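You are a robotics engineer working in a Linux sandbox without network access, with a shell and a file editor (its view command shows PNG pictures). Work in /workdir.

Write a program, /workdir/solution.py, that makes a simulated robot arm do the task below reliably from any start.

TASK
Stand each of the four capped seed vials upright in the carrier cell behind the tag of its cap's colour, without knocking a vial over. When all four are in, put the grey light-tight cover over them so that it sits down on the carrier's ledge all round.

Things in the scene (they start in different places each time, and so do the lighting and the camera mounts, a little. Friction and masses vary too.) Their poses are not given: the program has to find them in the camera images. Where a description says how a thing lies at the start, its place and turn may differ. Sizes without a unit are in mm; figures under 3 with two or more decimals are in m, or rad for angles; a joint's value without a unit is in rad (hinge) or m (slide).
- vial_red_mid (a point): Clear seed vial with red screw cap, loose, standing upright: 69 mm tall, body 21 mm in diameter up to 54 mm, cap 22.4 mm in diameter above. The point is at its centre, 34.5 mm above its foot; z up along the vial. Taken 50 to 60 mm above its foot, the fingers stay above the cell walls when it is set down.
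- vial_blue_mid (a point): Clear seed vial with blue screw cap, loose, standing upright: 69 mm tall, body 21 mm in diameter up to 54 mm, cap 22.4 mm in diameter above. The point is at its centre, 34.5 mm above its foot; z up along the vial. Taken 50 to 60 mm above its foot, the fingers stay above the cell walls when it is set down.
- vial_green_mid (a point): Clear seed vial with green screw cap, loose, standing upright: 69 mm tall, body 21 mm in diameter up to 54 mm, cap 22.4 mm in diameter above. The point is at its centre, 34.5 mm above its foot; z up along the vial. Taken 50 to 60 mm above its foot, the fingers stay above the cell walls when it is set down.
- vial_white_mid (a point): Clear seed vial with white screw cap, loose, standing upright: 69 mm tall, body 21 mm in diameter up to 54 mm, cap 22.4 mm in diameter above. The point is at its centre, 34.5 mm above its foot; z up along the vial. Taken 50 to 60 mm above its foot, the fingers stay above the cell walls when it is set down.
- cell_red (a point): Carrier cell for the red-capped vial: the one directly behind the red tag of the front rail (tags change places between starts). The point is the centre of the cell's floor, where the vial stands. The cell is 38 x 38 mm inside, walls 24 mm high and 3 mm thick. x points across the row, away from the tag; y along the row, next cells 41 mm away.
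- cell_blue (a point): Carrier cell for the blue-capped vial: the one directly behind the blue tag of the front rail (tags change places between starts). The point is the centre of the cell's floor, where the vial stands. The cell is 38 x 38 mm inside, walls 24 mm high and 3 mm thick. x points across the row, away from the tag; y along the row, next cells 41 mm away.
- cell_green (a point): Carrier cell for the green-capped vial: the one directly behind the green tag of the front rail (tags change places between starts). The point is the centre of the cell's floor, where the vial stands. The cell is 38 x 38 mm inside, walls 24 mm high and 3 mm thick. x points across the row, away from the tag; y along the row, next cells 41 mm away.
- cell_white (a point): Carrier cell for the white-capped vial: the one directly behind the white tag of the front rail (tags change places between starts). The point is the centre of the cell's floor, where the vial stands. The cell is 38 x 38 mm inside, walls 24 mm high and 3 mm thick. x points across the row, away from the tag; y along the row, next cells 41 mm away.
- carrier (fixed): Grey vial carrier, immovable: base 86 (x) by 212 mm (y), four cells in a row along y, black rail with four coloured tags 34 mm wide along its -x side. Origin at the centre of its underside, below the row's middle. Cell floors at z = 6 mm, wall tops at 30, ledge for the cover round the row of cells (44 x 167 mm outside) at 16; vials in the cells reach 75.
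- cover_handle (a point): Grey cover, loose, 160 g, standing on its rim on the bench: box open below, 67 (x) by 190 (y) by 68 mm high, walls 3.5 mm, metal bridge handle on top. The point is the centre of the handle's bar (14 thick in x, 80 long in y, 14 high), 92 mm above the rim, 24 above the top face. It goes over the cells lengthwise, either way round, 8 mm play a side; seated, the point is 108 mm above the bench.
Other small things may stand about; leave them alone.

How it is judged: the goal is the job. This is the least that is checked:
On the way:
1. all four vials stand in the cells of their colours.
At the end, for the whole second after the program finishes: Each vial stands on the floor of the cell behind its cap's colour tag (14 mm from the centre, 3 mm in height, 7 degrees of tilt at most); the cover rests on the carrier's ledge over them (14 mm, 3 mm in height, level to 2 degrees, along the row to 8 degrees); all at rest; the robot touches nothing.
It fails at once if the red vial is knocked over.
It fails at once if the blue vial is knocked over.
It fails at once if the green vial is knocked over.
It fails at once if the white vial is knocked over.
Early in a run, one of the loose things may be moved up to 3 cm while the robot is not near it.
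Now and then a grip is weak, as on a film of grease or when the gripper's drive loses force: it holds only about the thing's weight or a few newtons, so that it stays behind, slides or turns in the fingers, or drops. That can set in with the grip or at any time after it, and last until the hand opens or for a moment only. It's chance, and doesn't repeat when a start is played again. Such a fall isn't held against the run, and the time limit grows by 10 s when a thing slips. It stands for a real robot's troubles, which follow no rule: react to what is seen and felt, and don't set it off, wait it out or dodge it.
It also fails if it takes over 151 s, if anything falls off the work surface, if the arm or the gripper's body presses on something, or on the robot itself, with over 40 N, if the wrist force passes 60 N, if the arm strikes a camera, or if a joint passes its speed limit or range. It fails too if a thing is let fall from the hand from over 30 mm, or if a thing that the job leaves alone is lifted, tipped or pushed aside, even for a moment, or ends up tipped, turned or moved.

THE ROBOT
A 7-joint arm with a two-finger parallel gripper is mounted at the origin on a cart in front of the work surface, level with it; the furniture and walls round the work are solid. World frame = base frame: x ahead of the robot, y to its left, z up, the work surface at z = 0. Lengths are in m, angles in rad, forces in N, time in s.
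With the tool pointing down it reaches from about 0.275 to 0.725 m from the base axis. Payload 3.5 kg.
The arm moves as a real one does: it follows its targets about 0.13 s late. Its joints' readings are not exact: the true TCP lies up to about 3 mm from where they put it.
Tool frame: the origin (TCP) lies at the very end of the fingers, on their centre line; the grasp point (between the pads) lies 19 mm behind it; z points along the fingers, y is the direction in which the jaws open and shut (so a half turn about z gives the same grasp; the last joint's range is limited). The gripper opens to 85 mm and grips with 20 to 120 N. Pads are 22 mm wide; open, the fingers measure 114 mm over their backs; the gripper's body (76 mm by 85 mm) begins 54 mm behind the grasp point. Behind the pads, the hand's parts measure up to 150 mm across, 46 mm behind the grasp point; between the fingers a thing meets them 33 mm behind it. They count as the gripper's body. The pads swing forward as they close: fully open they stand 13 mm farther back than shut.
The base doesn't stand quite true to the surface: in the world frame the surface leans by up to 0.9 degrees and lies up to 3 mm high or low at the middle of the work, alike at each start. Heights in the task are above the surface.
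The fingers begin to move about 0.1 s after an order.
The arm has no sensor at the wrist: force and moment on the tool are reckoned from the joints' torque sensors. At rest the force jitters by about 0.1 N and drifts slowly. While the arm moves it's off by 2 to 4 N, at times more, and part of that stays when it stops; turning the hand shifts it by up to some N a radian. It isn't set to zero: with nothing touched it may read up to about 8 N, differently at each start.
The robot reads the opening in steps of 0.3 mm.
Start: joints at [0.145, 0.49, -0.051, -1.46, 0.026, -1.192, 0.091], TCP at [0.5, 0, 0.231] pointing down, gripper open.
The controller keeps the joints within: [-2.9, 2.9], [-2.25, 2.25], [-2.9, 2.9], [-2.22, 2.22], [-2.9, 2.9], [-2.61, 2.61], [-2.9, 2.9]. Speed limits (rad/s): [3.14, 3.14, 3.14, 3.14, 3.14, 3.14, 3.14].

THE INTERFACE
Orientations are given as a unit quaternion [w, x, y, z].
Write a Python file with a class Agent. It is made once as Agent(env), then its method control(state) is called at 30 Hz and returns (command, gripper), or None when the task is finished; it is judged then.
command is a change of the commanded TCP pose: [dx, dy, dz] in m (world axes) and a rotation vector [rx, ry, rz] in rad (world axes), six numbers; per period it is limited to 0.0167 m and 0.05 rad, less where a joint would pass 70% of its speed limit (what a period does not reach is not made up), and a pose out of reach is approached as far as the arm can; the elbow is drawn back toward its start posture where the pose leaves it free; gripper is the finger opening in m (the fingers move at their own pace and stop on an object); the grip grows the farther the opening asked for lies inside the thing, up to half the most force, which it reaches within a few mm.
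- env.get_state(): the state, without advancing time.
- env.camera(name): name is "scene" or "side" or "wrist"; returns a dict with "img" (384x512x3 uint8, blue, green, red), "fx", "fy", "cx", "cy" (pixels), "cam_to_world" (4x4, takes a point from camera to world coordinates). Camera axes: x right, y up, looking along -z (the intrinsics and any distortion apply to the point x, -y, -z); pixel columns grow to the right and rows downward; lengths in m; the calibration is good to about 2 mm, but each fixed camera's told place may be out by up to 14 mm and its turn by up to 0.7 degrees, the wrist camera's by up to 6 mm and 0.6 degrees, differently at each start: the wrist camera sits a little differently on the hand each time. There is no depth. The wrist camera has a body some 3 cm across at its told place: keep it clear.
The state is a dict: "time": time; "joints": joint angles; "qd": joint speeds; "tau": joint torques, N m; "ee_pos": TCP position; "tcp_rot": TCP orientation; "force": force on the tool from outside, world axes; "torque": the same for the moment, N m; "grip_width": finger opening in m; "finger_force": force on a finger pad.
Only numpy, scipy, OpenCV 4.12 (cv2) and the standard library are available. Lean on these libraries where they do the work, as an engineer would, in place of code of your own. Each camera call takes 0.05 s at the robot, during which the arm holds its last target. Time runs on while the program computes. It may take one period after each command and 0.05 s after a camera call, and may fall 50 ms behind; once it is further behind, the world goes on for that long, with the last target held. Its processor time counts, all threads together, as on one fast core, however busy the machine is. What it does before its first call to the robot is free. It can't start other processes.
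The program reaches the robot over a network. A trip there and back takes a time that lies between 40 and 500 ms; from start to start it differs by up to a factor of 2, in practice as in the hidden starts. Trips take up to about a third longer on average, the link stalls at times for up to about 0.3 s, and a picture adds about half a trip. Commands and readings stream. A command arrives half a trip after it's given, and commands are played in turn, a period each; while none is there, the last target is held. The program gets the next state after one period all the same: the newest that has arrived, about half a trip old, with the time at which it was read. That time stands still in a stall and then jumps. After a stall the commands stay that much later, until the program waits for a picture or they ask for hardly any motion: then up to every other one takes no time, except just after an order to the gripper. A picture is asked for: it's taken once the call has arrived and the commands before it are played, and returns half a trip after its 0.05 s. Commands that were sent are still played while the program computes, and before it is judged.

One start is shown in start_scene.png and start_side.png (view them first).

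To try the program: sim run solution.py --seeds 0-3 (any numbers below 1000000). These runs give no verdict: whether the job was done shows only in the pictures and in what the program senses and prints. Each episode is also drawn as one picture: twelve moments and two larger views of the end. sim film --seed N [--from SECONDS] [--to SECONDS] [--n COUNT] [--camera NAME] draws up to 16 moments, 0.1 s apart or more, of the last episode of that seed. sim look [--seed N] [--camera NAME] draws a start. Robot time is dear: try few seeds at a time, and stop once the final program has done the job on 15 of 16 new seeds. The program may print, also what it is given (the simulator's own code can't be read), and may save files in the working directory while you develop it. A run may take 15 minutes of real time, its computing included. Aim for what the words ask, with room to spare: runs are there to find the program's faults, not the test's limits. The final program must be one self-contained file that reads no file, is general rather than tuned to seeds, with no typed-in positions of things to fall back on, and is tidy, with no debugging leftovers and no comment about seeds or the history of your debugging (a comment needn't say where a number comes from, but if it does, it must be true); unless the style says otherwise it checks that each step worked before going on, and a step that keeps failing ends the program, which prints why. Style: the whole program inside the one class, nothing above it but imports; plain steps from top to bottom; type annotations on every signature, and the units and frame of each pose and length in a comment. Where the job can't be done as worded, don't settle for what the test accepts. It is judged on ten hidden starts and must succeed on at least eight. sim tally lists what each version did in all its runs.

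View /workdir/start_scene.png

View /workdir/start_side.png

```bash
cd /workdir; ls -la; sim --help; sim run --help; sim look --help; sim film --help; nproc; python3 -V
```

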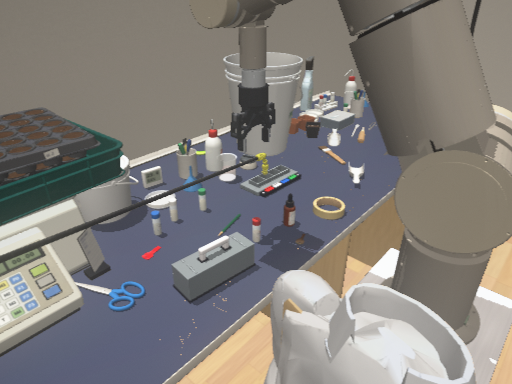

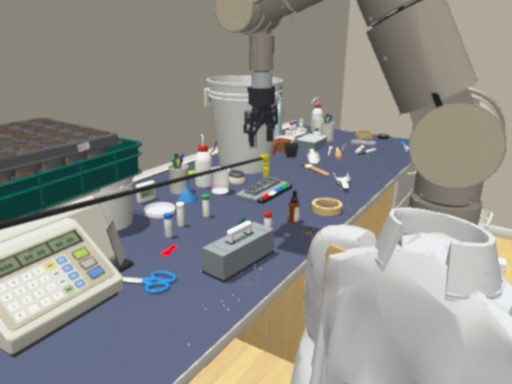

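```text
total 508
drwxr-xr-x  3 agent agent   4096 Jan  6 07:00 .
drwxr-xr-x 23 root  root    4096 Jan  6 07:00 ..
drwxr-xr-x  2 agent agent   4096 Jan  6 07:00 pics
-rw-r--r--  1 agent agent 252145 Jan  1  1970 start_scene.png
-rw-r--r--  1 agent agent 252539 Jan  1  1970 start_side.png
usage: sim [-h] {run,look,film,tally} ...

positional arguments:
  {run,look,film,tally}

options:
  -h, --help            show this help message and exit
usage: sim run [-h] [--seeds SEEDS] [--film] program

positional arguments:
  program

options:
  -h, --help     show this help message and exit
  --seeds SEEDS
  --film
usage: sim look [-h] [--seed SEED] [--camera CAMERA]

options:
  -h, --help       show this help message and exit
  --seed SEED
  --camera CAMERA
usage: sim film [-h] [--seed SEED] [--from START] [--to STOP] [--n N]
                [--camera CAMERA]

options:
  -h, --help       show this help message and exit
  --seed SEED
  --from START
  --to STOP
  --n N
  --camera CAMERA
4
Python 3.13.15
```

```bash
cd /workdir; for s in 0 1 2; do for c in scene wrist; do sim look --seed $s --camera $c; done; done; ls pics; sim tally
```

```text
picture: /workdir/pics/look_1.png
picture: /workdir/pics/look_2.png
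picture: /workdir/pics/look_3.png
picture: /workdir/pics/look_4.png
picture: /workdir/pics/look_5.png
picture: /workdir/pics/look_6.png
look_1.png
look_2.png
look_3.png
look_4.png
look_5.png
look_6.png
no runs yet
```

```bash
cd /workdir; python3 -c "
import cv2,numpy as np
im=[cv2.imread(f'pics/look_{i}.png') for i in range(1,7)]
print([i.shape for i in im])
cv2.imwrite('m.png',np.vstack([np.hstack(im[i:i+2]) for i in (0,2,4)]))"
```

View /workdir/m.png

```text
[(384, 512, 3), (384, 512, 3), (384, 512, 3), (384, 512, 3), (384, 512, 3), (384, 512, 3)]
```

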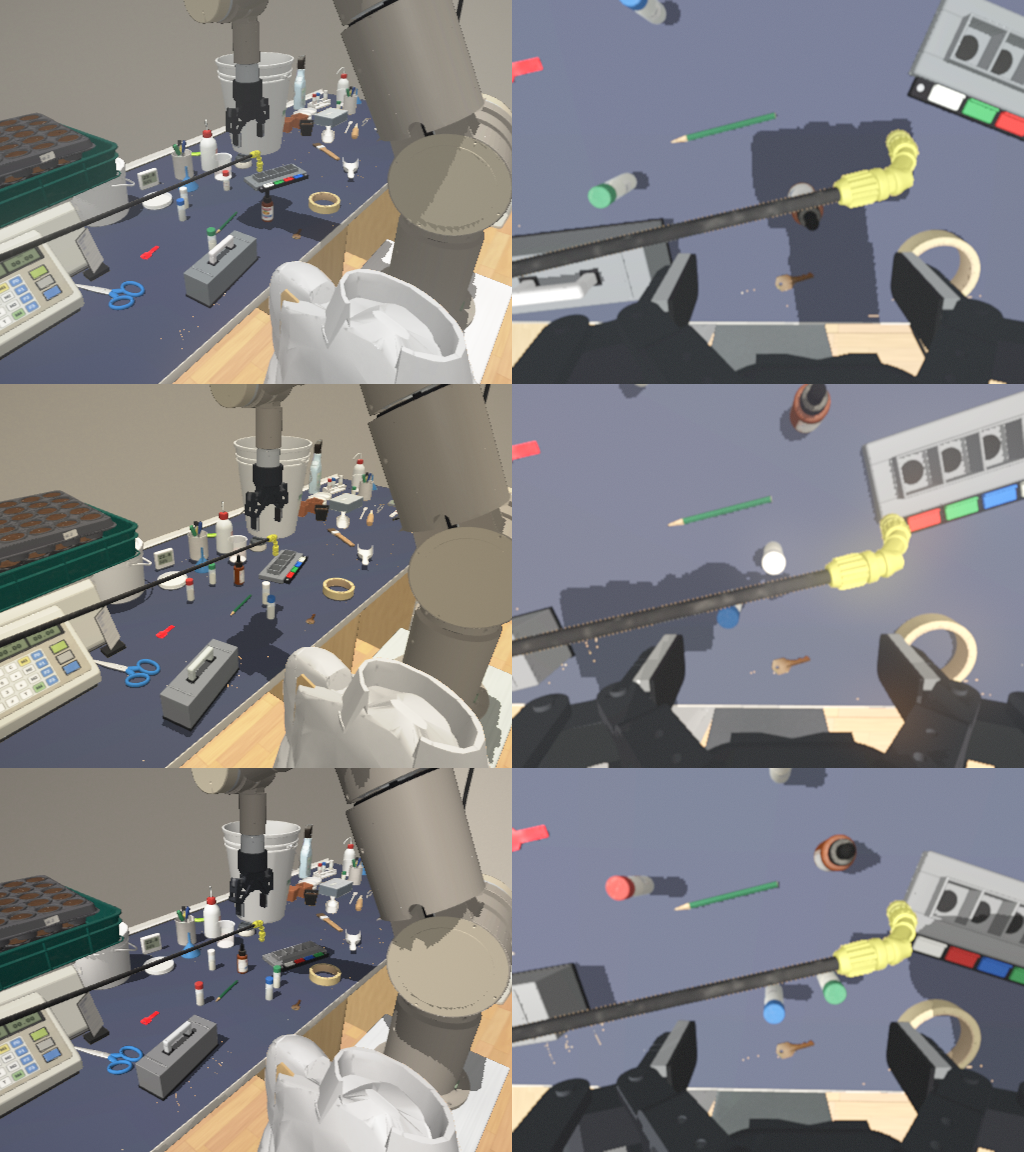

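```bash
cd /workdir; mkdir -p d; cat > cap0.py <<'E'
import numpy as np, pickle, time
class Agent:
    def __init__(s, env):
        s.env=env; s.g=s.run()
    def run(s):
        st=s.env.get_state(); print(st)
        out={'st':st}
        for c in ('scene','side','wrist'):
            out[c]=s.env.camera(c); print(c,{k:v for k,v in out[c].items() if k!='img'}, s.env.get_state()['time'])
        pickle.dump(out,open('d/cap0.pkl','wb'))
        yield None
    def control(s,state):
        return next(s.g)
E
sim run cap0.py --seeds 0; ls d pics
```

```text
seed 0: ran (1.88 s)
  peaks (forces smoothed over 0.04 s; joint_speed as a share of its limit): {'wrist_N': 0.07, 'joint_speed': 0.0}
  printed:
    {'time': 0.0, 'joints': array([ 0.14534019,  0.48994501, -0.04902859, -1.46663551,  0.02670328,
           -1.19230237,  0.09110531]), 'qd': array([ 7.68720780e-04, -6.93580756e-04,  5.40212847e-04, -7.94476730e-05,
            6.40347880e-04,  1.65190934e-03,  1.19004761e-04]), 'tau': array([-2.67228559e-01, -7.57417117e+01, -8.05027307e+00,  2.30189970e+01,
           -2.44083607e+00, -5.98261361e-01, -4.25622504e-02]), 'ee_pos': array([0.49692542, 0.00080991, 0.22904822]), 'tcp_rot': array([-5.31832443e-04,  9.99993951e-01,  4.72134415e-04, -3.40481653e-03]), 'force': array([ 1.41574192,  1.43393285, -2.31973086]), 'torque': array([ 0.13384767, -0.2169047 , -0.05437783]), 'finger_force': 0.0, 'grip_width': 0.085525}
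    scene {'fx': 381.4903935627494, 'fy': 381.4903935627494, 'cx': 255.04162530436807, 'cy': 188.6264071947991, 'cam_to_world': array([[-0.76655761,  0.30111293, -0.56720405, -0.13473401],
           [-0.64199542, -0.38025283,  0.66576998,  0.700497  ],
           [-0.015209  ,  0.87449345,  0.48479882,  0.61987854],
           [ 0.        ,  0.        ,  0.        ,  1.        ]])} 0.1417
    side {'fx': 439.5393889320189, 'fy': 439.5393889320189, 'cx': 258.77568431499236, 'cy': 190.05511805571288, 'cam_to_world': array([[-0.84574271,  0.17563699, -0.50385604, -0.14987815],
           [-0.53357858, -0.28479904,  0.79635633,  1.02264451],
           [-0.00362809,  0.94235936,  0.33458285,  0.51326213],
           [ 0.        ,  0.        ,  0.        ,  1.        ]])} 0.35
    wrist {'fx': 322.820432578999, 'fy': 322.820432578999, 'cx': 255.20554803666454, 'cy': 192.95551199568405, 'cam_to_world': array([[ 2.62084340e-04,  9.61277962e-01,  2.75580499e-01,
             5.64942442e-01],
           [-9.99999717e-01,  4.46138697e-04, -6.05191703e-04,
             1.15988976e-02],
           [-7.04704571e-04, -2.75580262e-01,  9.61277807e-01,
             3.71525830e-01],
           [ 0.00000000e+00,  0.00000000e+00,  0.00000000e+00,
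             1.00000000e+00]])} 0.5333
1 run
d:
cap0.pkl

pics:
look_1.png
look_2.png
look_3.png
look_4.png
look_5.png
look_6.png
```

```bash
cd /workdir; cat > geo.py <<'E'
import numpy as np
def ray(c,u,v):
    T=c['cam_to_world']; d=T[:3,:3]@np.array([(u-c['cx'])/c['fx'],-(v-c['cy'])/c['fy'],-1]); return T[:3,3],d/np.linalg.norm(d)
def tri(rs):
    A=sum(np.eye(3)-np.outer(d,d) for o,d in rs); b=sum((np.eye(3)-np.outer(d,d))@o for o,d in rs)
    p=np.linalg.solve(A,b); return p,[np.linalg.norm(np.cross(p-o,d)) for o,d in rs]
def onz(c,u,v,z):
    o,d=ray(c,u,v); return o+d*(z-o[2])/d[2]
def proj(c,P):
    T=c['cam_to_world']; q=(np.atleast_2d(P)-T[:3,3])@T[:3,:3]
    return np.c_[c['cx']+c['fx']*q[:,0]/-q[:,2],c['cy']-c['fy']*q[:,1]/-q[:,2]]
E
python3 -c "
import pickle,cv2,numpy as np
from geo import *
d=pickle.load(open('d/cap0.pkl','rb'))
print(tri([ray(d['scene'],257,155),ray(d['wrist'],393,178)]))
print(tri([ray(d['scene'],260,169),ray(d['wrist'],387,140)]))
def pl(c,a,b):
    o,d1=ray(c,*a);_,d2=ray(c,*b);return o,np.cross(d1,d2)
o,n=pl(d['scene'],(0,249),(240,162))
for uv in [(0,268),(150,232),(325,195)]:
    p,r=ray(d['wrist'],*uv); print(p+r*((o-p)@n)/(r@n))
cv2.imwrite('m.png',np.vstack([cv2.resize(d[c]['img'],None,fx=2,fy=2,interpolation=cv2.INTER_CUBIC) for c in ('scene','side','wrist')]))
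"
```

View /workdir/m.png

```text
(array([ 0.5172124 , -0.07659951,  0.16914653]), [np.float64(0.00036499578503845185), np.float64(0.0003649957850384453)])
(array([ 0.53111361, -0.09896754,  0.10879996]), [np.float64(0.004860099980893141), np.float64(0.004860099980893153)])
[0.47647959 0.151766   0.21264609]
[0.49098493 0.07319945 0.19646507]
[ 0.50767065 -0.03224791  0.17635337]
```

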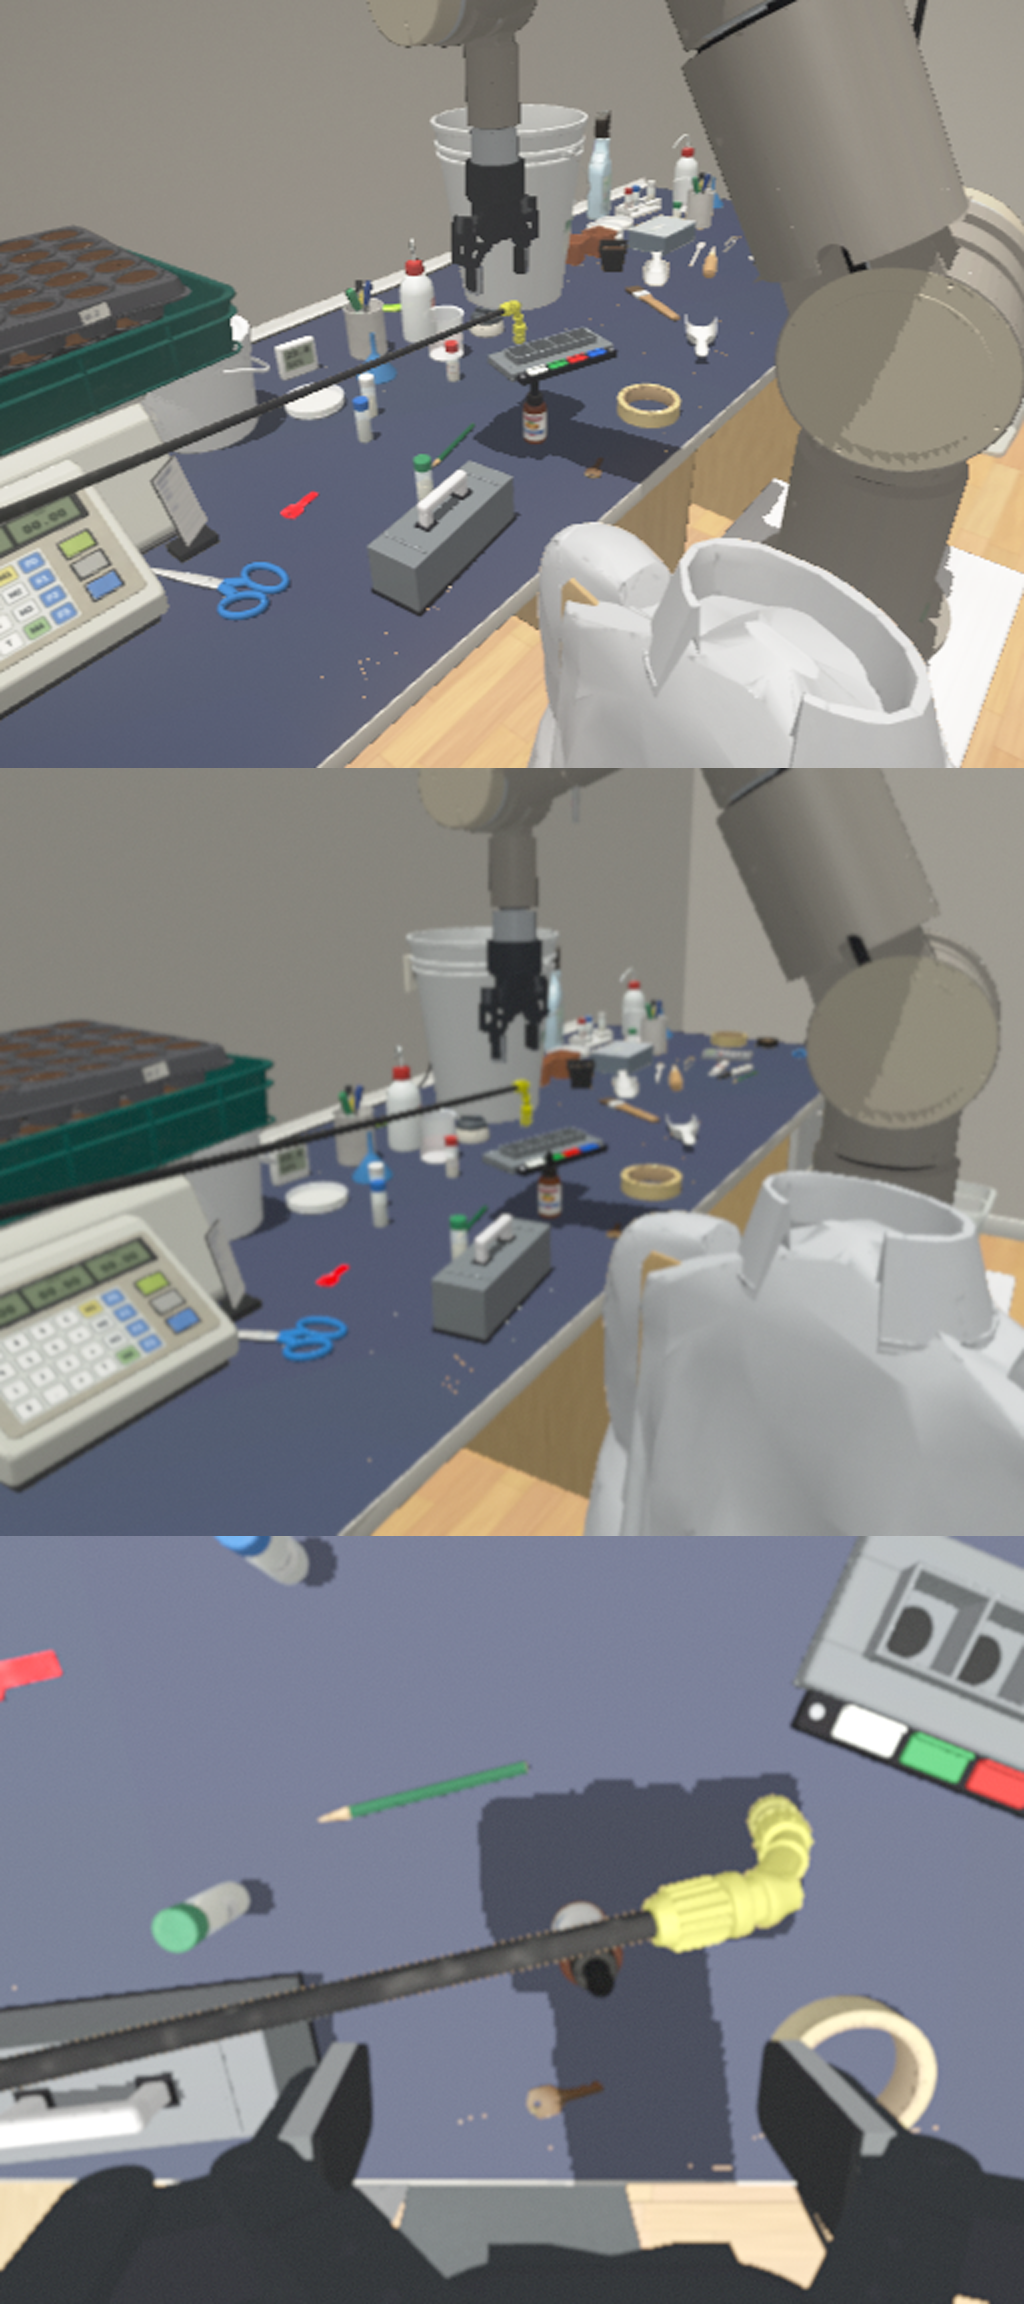

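```bash
cd /workdir; for s in $(seq 3 18); do sim look --seed $s --camera scene >/dev/null; done; python3 -c "
import cv2,numpy as np
im=[cv2.resize(cv2.imread(f'pics/look_{i}.png')[110:330,110:380],None,fx=1.7,fy=1.7,interpolation=cv2.INTER_CUBIC) for i in range(7,23)]
cv2.imwrite('m.png',np.vstack([np.hstack(im[i:i+4]) for i in (0,4,8,12)]))"
```

View /workdir/m.png

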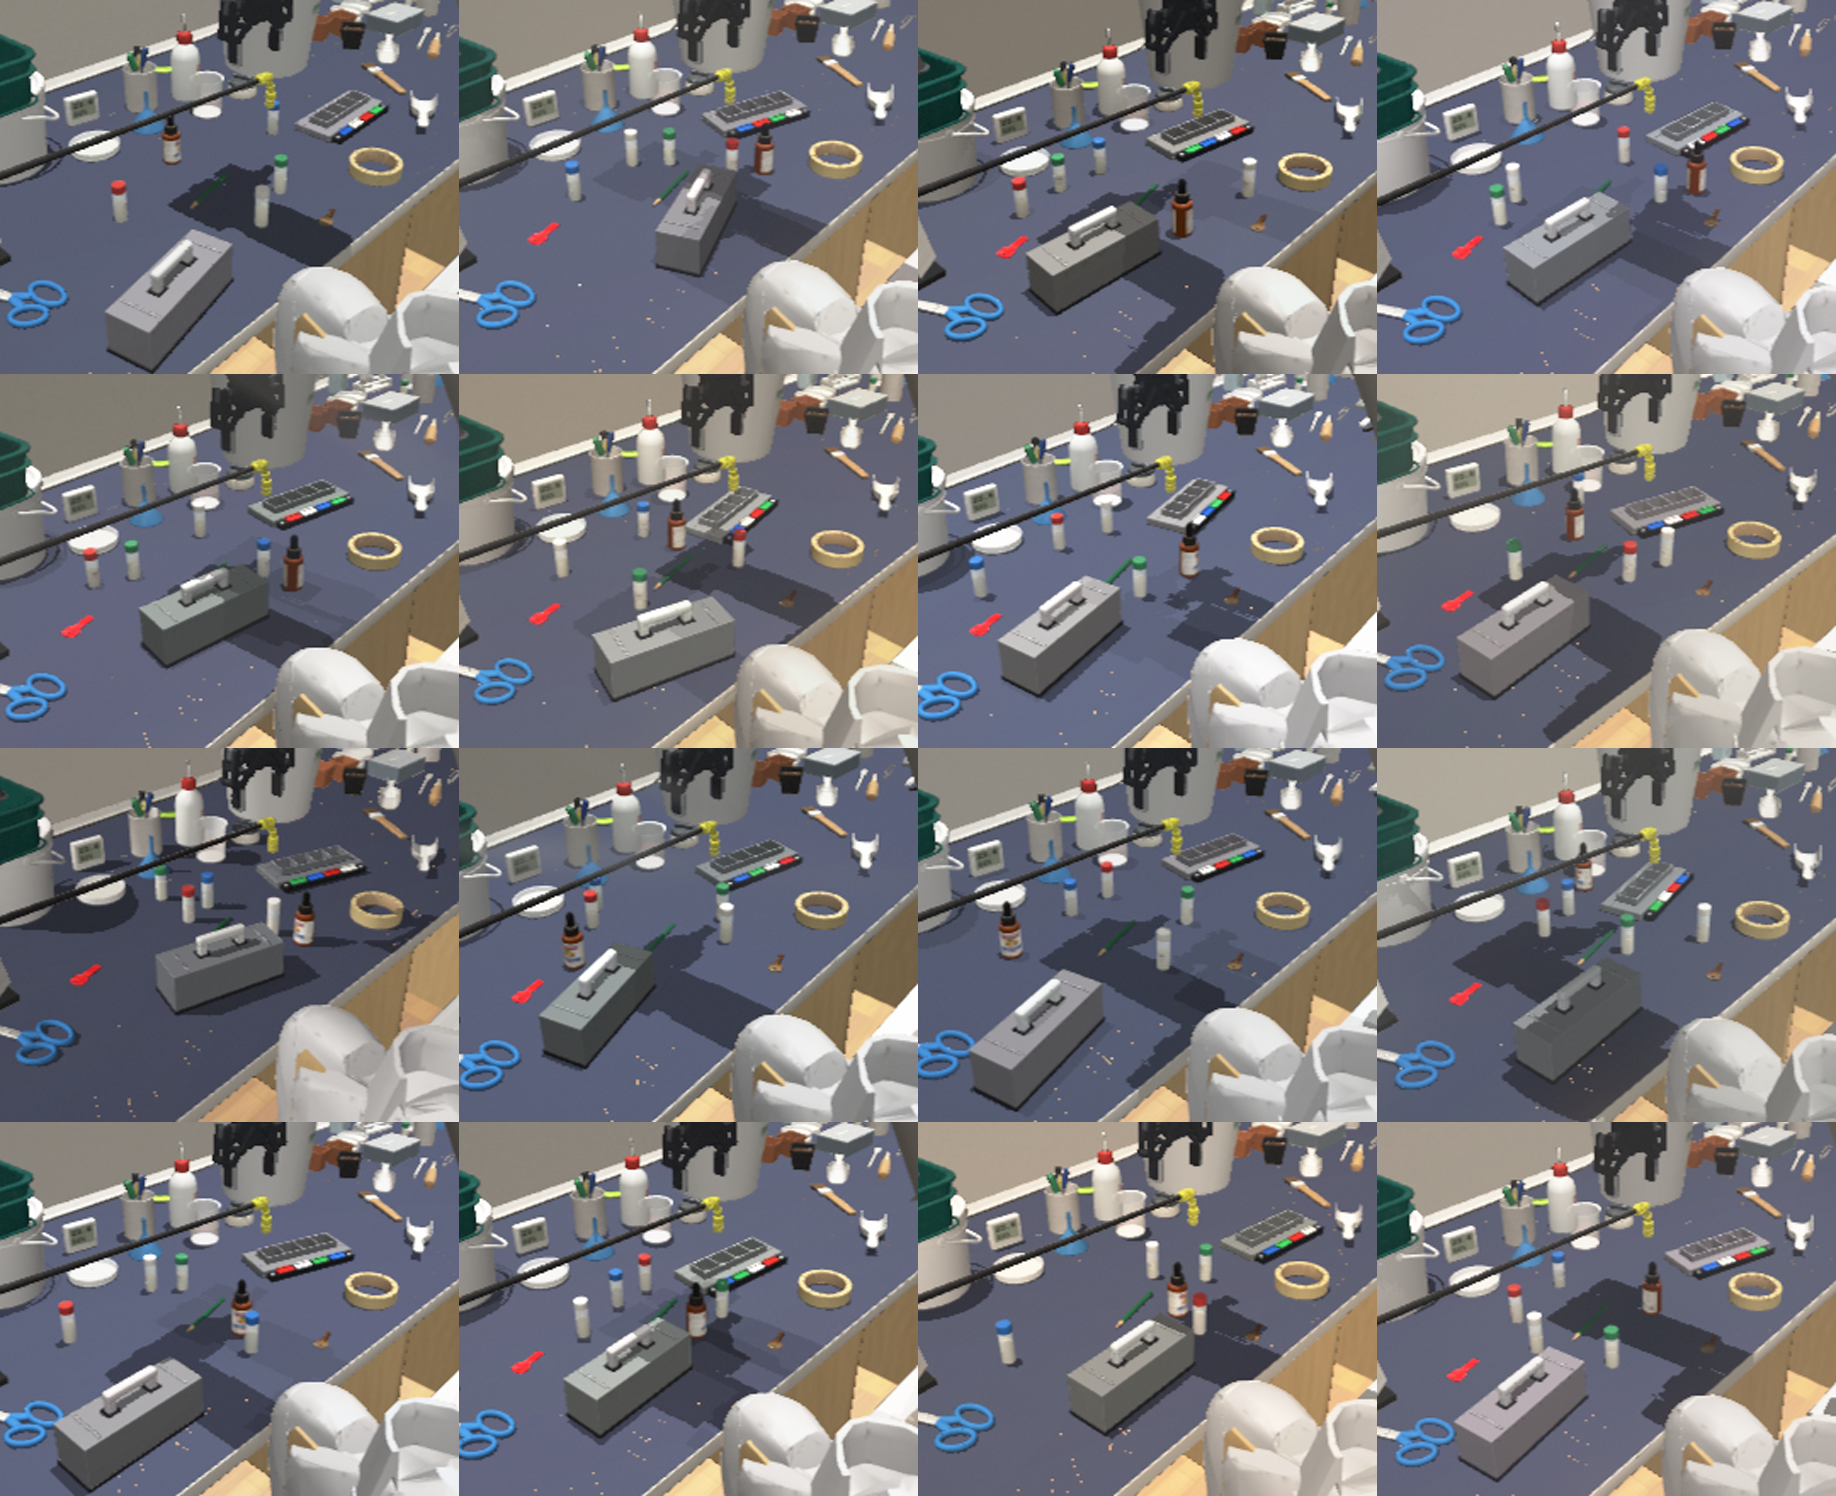

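```bash
cd /workdir; cat > cap1.py <<'E'
import numpy as np, pickle, time, os
from scipy.spatial.transform import Rotation as R
DOWN=R.from_quat([1,0,0,0])
class Agent:
    PROBE=True
    def __init__(s, env):
        s.env=env; s.g=s.run(); s.log=[]; s.pics=[]; s.grip=0.085
    def move(s,p,yaw,v=0.3,w=1.2):
        p=np.array(p); r=R.from_euler('z',yaw,degrees=True)*DOWN
        d=p-s.p; rv=(r*s.r.inv()).as_rotvec()
        n=int(max(np.linalg.norm(d)/v,np.linalg.norm(rv)/w,0.3)*30*1.5)
        t=np.linspace(0,1,n+1); u=np.diff(3*t*t-2*t**3)
        for k in u:
            s.p=s.p+d*k
            yield np.r_[d*k,rv*k],s.grip
        s.r=r
    def wait(s,t):
        for i in range(int(t*30)): yield np.zeros(6),s.grip
    def snap(s):
        yield from s.wait(0.5)
        c=s.env.camera('wrist'); c['st']=s.env.get_state(); c['cmd']=s.p.copy(); s.pics.append(c)
        print(np.round(s.p,4),np.round(c['st']['ee_pos']-s.p,4),np.round((R.from_quat(np.roll(c['st']['tcp_rot'],-1))*s.r.inv()).as_rotvec(),4),np.round(c['st']['force'],1),np.round(c['st']['joints'],2),c['st']['time'])
    def run(s):
        s.p=np.array([.5,0,.231]); s.r=DOWN
        yield from s.snap()
        for p,y in [((.55,0,.32),0),((.55,.2,.32),0),((.55,-.18,.32),0),((.55,-.18,.32),90),((.55,-.2,.16),90),((.55,-.18,.32),90),((.52,.1,.32),90),((.52,.1,.32),0),((.52,.1,.32),-90),((.55,-.18,.32),-90),((.55,-.2,.16),-90),((.55,-.18,.32),-90),((.5,.02,.26),0)]:
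            yield from s.move(p,y); yield from s.snap()
        if s.PROBE:
            s.grip=0; yield from s.wait(1); yield from s.snap()
            f0=s.st['force']
            for i in range(130):
                s.p=s.p+[0,0,-.0008]
                yield np.array([0,0,-.0008,0,0,0]),0
                if i%10==0: print(s.st['ee_pos'].round(3),(s.st['force']-f0).round(1))
                if np.linalg.norm(s.st['force']-f0)>8: print('contact');break
            yield from s.snap()
        k=len([f for f in os.listdir('d') if f.startswith('s')])
        pickle.dump((s.pics,s.log),open(f'd/s{k}.pkl','wb'))
        yield None
    def control(s,state):
        s.st=state
        r=next(s.g); s.log.append((state,s.p.copy())); return r
E
sim run cap1.py --seeds 0
```

```text
seed 0: ran (35.43 s)
  peaks (forces smoothed over 0.04 s; joint_speed as a share of its limit): {'wrist_N': 2.07, 'joint_speed': 0.37}
  printed:
    [0.5   0.    0.231] [-0.0031  0.0008 -0.0019] [0.0011 0.0068 0.0009] [ 1.3  1.1 -2.3] [ 0.15  0.49 -0.05 -1.47  0.03 -1.19  0.09] 0.65
    [0.55 0.   0.32] [-0.0004  0.0002  0.0001] [0.0001 0.0007 0.0003] [ 1.1  2.3 -3.6] [ 0.07  0.53  0.06 -1.11 -0.03 -1.51  0.12] 1.8417
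    [0.55 0.2  0.32] [-0.0001 -0.0001  0.0001] [-0.      0.0006 -0.0003] [ 1.1  1.2 -3.2] [ 0.37  0.6   0.16 -0.98 -0.09 -1.57  0.5 ] 3.5417
    [ 0.55 -0.18  0.32] [0.0006 0.0001 0.    ] [ 0.0002 -0.0002  0.0008] [ 0.7  2.6 -3.2] [-0.27  0.6   0.1  -0.98 -0.06 -1.56 -0.19] 6.15
    [ 0.55 -0.18  0.32] [ 0.     -0.0001  0.0003] [-0.0004 -0.0001  0.0001] [-7.  -3.6 -2.1] [-0.37  0.54  0.29 -1.07 -0.15 -1.55 -1.69] 8.8
    [ 0.55 -0.2   0.16] [0.     0.0001 0.0004] [-0.0001 -0.0002  0.0001] [-6.4 -3.9 -1.2] [-0.34  0.69  0.15 -1.32 -0.1  -1.15 -1.75] 10.35
    [ 0.55 -0.18  0.32] [-0.0001 -0.0005  0.0005] [-0.0016  0.0001 -0.0001] [-6.5 -3.4 -3.7] [-0.32  0.57  0.19 -1.03 -0.1  -1.56 -1.72] 11.85
    [0.52 0.1  0.32] [ 0.0001 -0.0004  0.0003] [-0.0005 -0.0002 -0.0007] [-7.7 -3.7 -2.6] [ 0.21  0.45  0.14 -1.23 -0.06 -1.47 -1.23] 13.9417
    [0.52 0.1  0.32] [-0.0001  0.0001  0.0003] [0.0002 0.0004 0.0001] [ 0.5  2.6 -3. ] [ 0.34  0.52 -0.08 -1.14  0.04 -1.48  0.27] 16.6417
    [0.52 0.1  0.32] [-0.0001  0.      0.0003] [0.0001 0.0003 0.0002] [ 6.5 -6.2 -3.2] [ 0.39  0.56 -0.18 -1.1   0.1  -1.49  1.8 ] 19.275
    [ 0.55 -0.18  0.32] [-0.0001  0.0004  0.0003] [0.0002 0.0006 0.0009] [ 5.5 -5.3 -2. ] [-0.21  0.63 -0.01 -0.94  0.01 -1.57  1.35] 21.3833
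    [ 0.55 -0.2   0.16] [0.0001 0.0001 0.0004] [ 0.0002 -0.0002  0.0002] [ 6.4 -5.3 -2.4] [-0.24  0.74 -0.02 -1.24  0.01 -1.16  1.31] 22.875
    [ 0.55 -0.18  0.32] [ 0.0003 -0.0001  0.0001] [ 0.0001 -0.0002 -0.0001] [ 6.8 -6.3 -3.8] [-0.26  0.6   0.08 -0.98 -0.05 -1.56  1.38] 24.3667
    [0.5  0.02 0.26] [0.0002 0.0002 0.0002] [ 0.0001 -0.0006  0.0003] [ 0.4  0.1 -2.8] [ 0.05  0.4   0.16 -1.48 -0.06 -1.26  0.21] 27.1833
    [0.5  0.02 0.26] [-0.      0.      0.0003] [ 0.      0.0001 -0.    ] [ 0.5  0.5 -2.7] [ 0.1   0.43  0.07 -1.45 -0.03 -1.26  0.18] 28.8917
    [0.5  0.02 0.26] [-0.  -0.   0.1]
    [0.501 0.02  0.258] [0.  0.  0.5]
    [0.5   0.02  0.249] [-0.4  1.2  0.6]
    [0.5  0.02 0.24] [0.  1.7 0.9]
    [0.5   0.02  0.235] [0.7 1.5 1.6]
    [0.5   0.02  0.229] [1.2 1.5 1.3]
    [0.5   0.02  0.221] [0.4 0.9 2.4]
    [0.5   0.02  0.213] [1.3 1.  1.2]
    [0.5   0.02  0.204] [0.3 1.  1.4]
    [0.5   0.02  0.197] [1.1 1.1 1.6]
    [0.5   0.02  0.188] [0.5 1.1 1.5]
    [0.5  0.02 0.18] [0.5 0.5 1.1]
    [0.5   0.02  0.173] [-1.   0.8  2.2]
    [0.5   0.02  0.156] [-0.0008 -0.0001 -0.0001] [-0.0002  0.0014  0.    ] [ 1.1  2.  -2. ] [ 0.18  0.57 -0.05 -1.57  0.03 -1.    0.13] 34.0833
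seed 0 drawn, picture: /workdir/pics/film_2_0.png
1 run
```

```bash
cd /workdir; cat > mont.py <<'E'
import cv2,numpy as np
def mont(im,n=3,f='m.png'):
    im=list(im)
    while len(im)%n: im.append(im[0]*0)
    cv2.imwrite(f,np.vstack([np.hstack(im[i:i+n]) for i in range(0,len(im),n)]))
E
python3 -c "
import pickle,numpy as np
from mont import *
from scipy.spatial.transform import Rotation as R
p,l=pickle.load(open('d/s0.pkl','rb'))
mont([c['img'] for c in p],4)
for c in p:
    r=R.from_quat(np.roll(c['st']['tcp_rot'],-1));T=c['cam_to_world']
    print(r.inv().apply(T[:3,3]-c['st']['ee_pos']).round(4),(r.inv()*R.from_matrix(T[:3,:3])).as_euler('xyz',degrees=True).round(2))
for s,q in l[90:190:3]: print(round(s['time'],2),q.round(3),(s['ee_pos']-q).round(4))
"
```

View /workdir/m.png

View /workdir/pics/film_2_0.png

```text
[ 0.0671 -0.0109 -0.1429] [1.6439e+02 2.0000e-02 9.0040e+01]
[ 0.0669 -0.011  -0.1429] [1.6438e+02 2.0000e-02 9.0030e+01]
[ 0.067  -0.0109 -0.1429] [1.6439e+02 3.0000e-02 9.0040e+01]
[ 0.0669 -0.0112 -0.1429] [1.6438e+02 2.0000e-02 9.0010e+01]
[ 0.067  -0.0111 -0.1429] [164.39   0.    90.03]
[ 0.0671 -0.011  -0.1431] [1.6439e+02 2.0000e-02 9.0030e+01]
[ 0.0674 -0.0109 -0.1431] [1.6443e+02 5.0000e-02 9.0020e+01]
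[ 0.0669 -0.0109 -0.1429] [1.6438e+02 3.0000e-02 9.0050e+01]
[ 0.0671 -0.0109 -0.1429] [1.6438e+02 2.0000e-02 9.0040e+01]
[ 0.0671 -0.0109 -0.1429] [1.644e+02 2.000e-02 9.004e+01]
[ 0.0669 -0.0112 -0.1429] [164.4   -0.    90.02]
[ 0.067  -0.0109 -0.1428] [1.6439e+02 3.0000e-02 9.0040e+01]
[ 0.0671 -0.0108 -0.143 ] [1.644e+02 2.000e-02 9.004e+01]
[ 0.0669 -0.0106 -0.143 ] [1.6437e+02 4.0000e-02 9.0050e+01]
[ 0.067  -0.0109 -0.1429] [1.6439e+02 2.0000e-02 9.0030e+01]
[ 0.0672 -0.0109 -0.1431] [1.6441e+02 2.0000e-02 9.0040e+01]
3.35 [0.55 0.2  0.32] [ 0.     -0.0004  0.0001]
3.65 [0.55  0.195 0.32 ] [-0.      0.0053  0.0001]
3.74 [0.55  0.184 0.32 ] [0.     0.0156 0.0001]
3.84 [0.55  0.169 0.32 ] [0.0002 0.0296 0.0001]
3.95 [0.55 0.15 0.32] [ 0.0002  0.0402 -0.0001]
4.05 [0.55  0.127 0.32 ] [0.0001 0.0483 0.0002]
4.15 [0.55  0.101 0.32 ] [0.0002 0.0556 0.0006]
4.25 [0.55  0.074 0.32 ] [0.0002 0.0618 0.0008]
4.35 [0.55  0.045 0.32 ] [0.0002 0.0664 0.0009]
4.45 [0.55  0.015 0.32 ] [0.0002 0.0695 0.001 ]
4.55 [ 0.55  -0.015  0.32 ] [0.0001 0.0709 0.0011]
4.64 [ 0.55  -0.044  0.32 ] [0.0001 0.0732 0.0012]
4.75 [ 0.55  -0.072  0.32 ] [-0.0002  0.0689  0.0012]
4.84 [ 0.55  -0.099  0.32 ] [-0.0007  0.0679  0.0016]
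4.94 [ 0.55  -0.122  0.32 ] [-0.0006  0.0629  0.0019]
5.04 [ 0.55  -0.143  0.32 ] [-0.0009  0.0561  0.0018]
5.15 [ 0.55 -0.16  0.32] [-0.0014  0.0453  0.0017]
5.25 [ 0.55  -0.172  0.32 ] [-0.0014  0.0357  0.0015]
5.35 [ 0.55  -0.179  0.32 ] [-0.0015  0.0242  0.0014]
5.44 [ 0.55 -0.18  0.32] [-0.0015  0.0125  0.0013]
5.55 [ 0.55 -0.18  0.32] [-0.0008  0.0033  0.0008]
5.64 [ 0.55 -0.18  0.32] [-0.0005  0.0004  0.0003]
5.74 [ 0.55 -0.18  0.32] [-0.0001  0.0007  0.0004]
5.84 [ 0.55 -0.18  0.32] [0.0002 0.0009 0.0002]
5.94 [ 0.55 -0.18  0.32] [0.0003 0.0006 0.0002]
6.26 [ 0.55 -0.18  0.32] [ 0.0004  0.     -0.0001]
6.36 [ 0.55 -0.18  0.32] [ 0.0002 -0.      0.0001]
6.45 [ 0.55 -0.18  0.32] [ 0.     -0.      0.0002]
6.56 [ 0.55 -0.18  0.32] [-0.0002  0.0001  0.0003]
6.65 [ 0.55 -0.18  0.32] [-0.0004  0.0001  0.0003]
6.76 [ 0.55 -0.18  0.32] [-0.0006  0.0001  0.0003]
6.85 [ 0.55 -0.18  0.32] [-0.0006  0.0001  0.0003]
6.95 [ 0.55 -0.18  0.32] [-0.0006  0.      0.0004]
7.06 [ 0.55 -0.18  0.32] [-0.0006  0.      0.0004]
```

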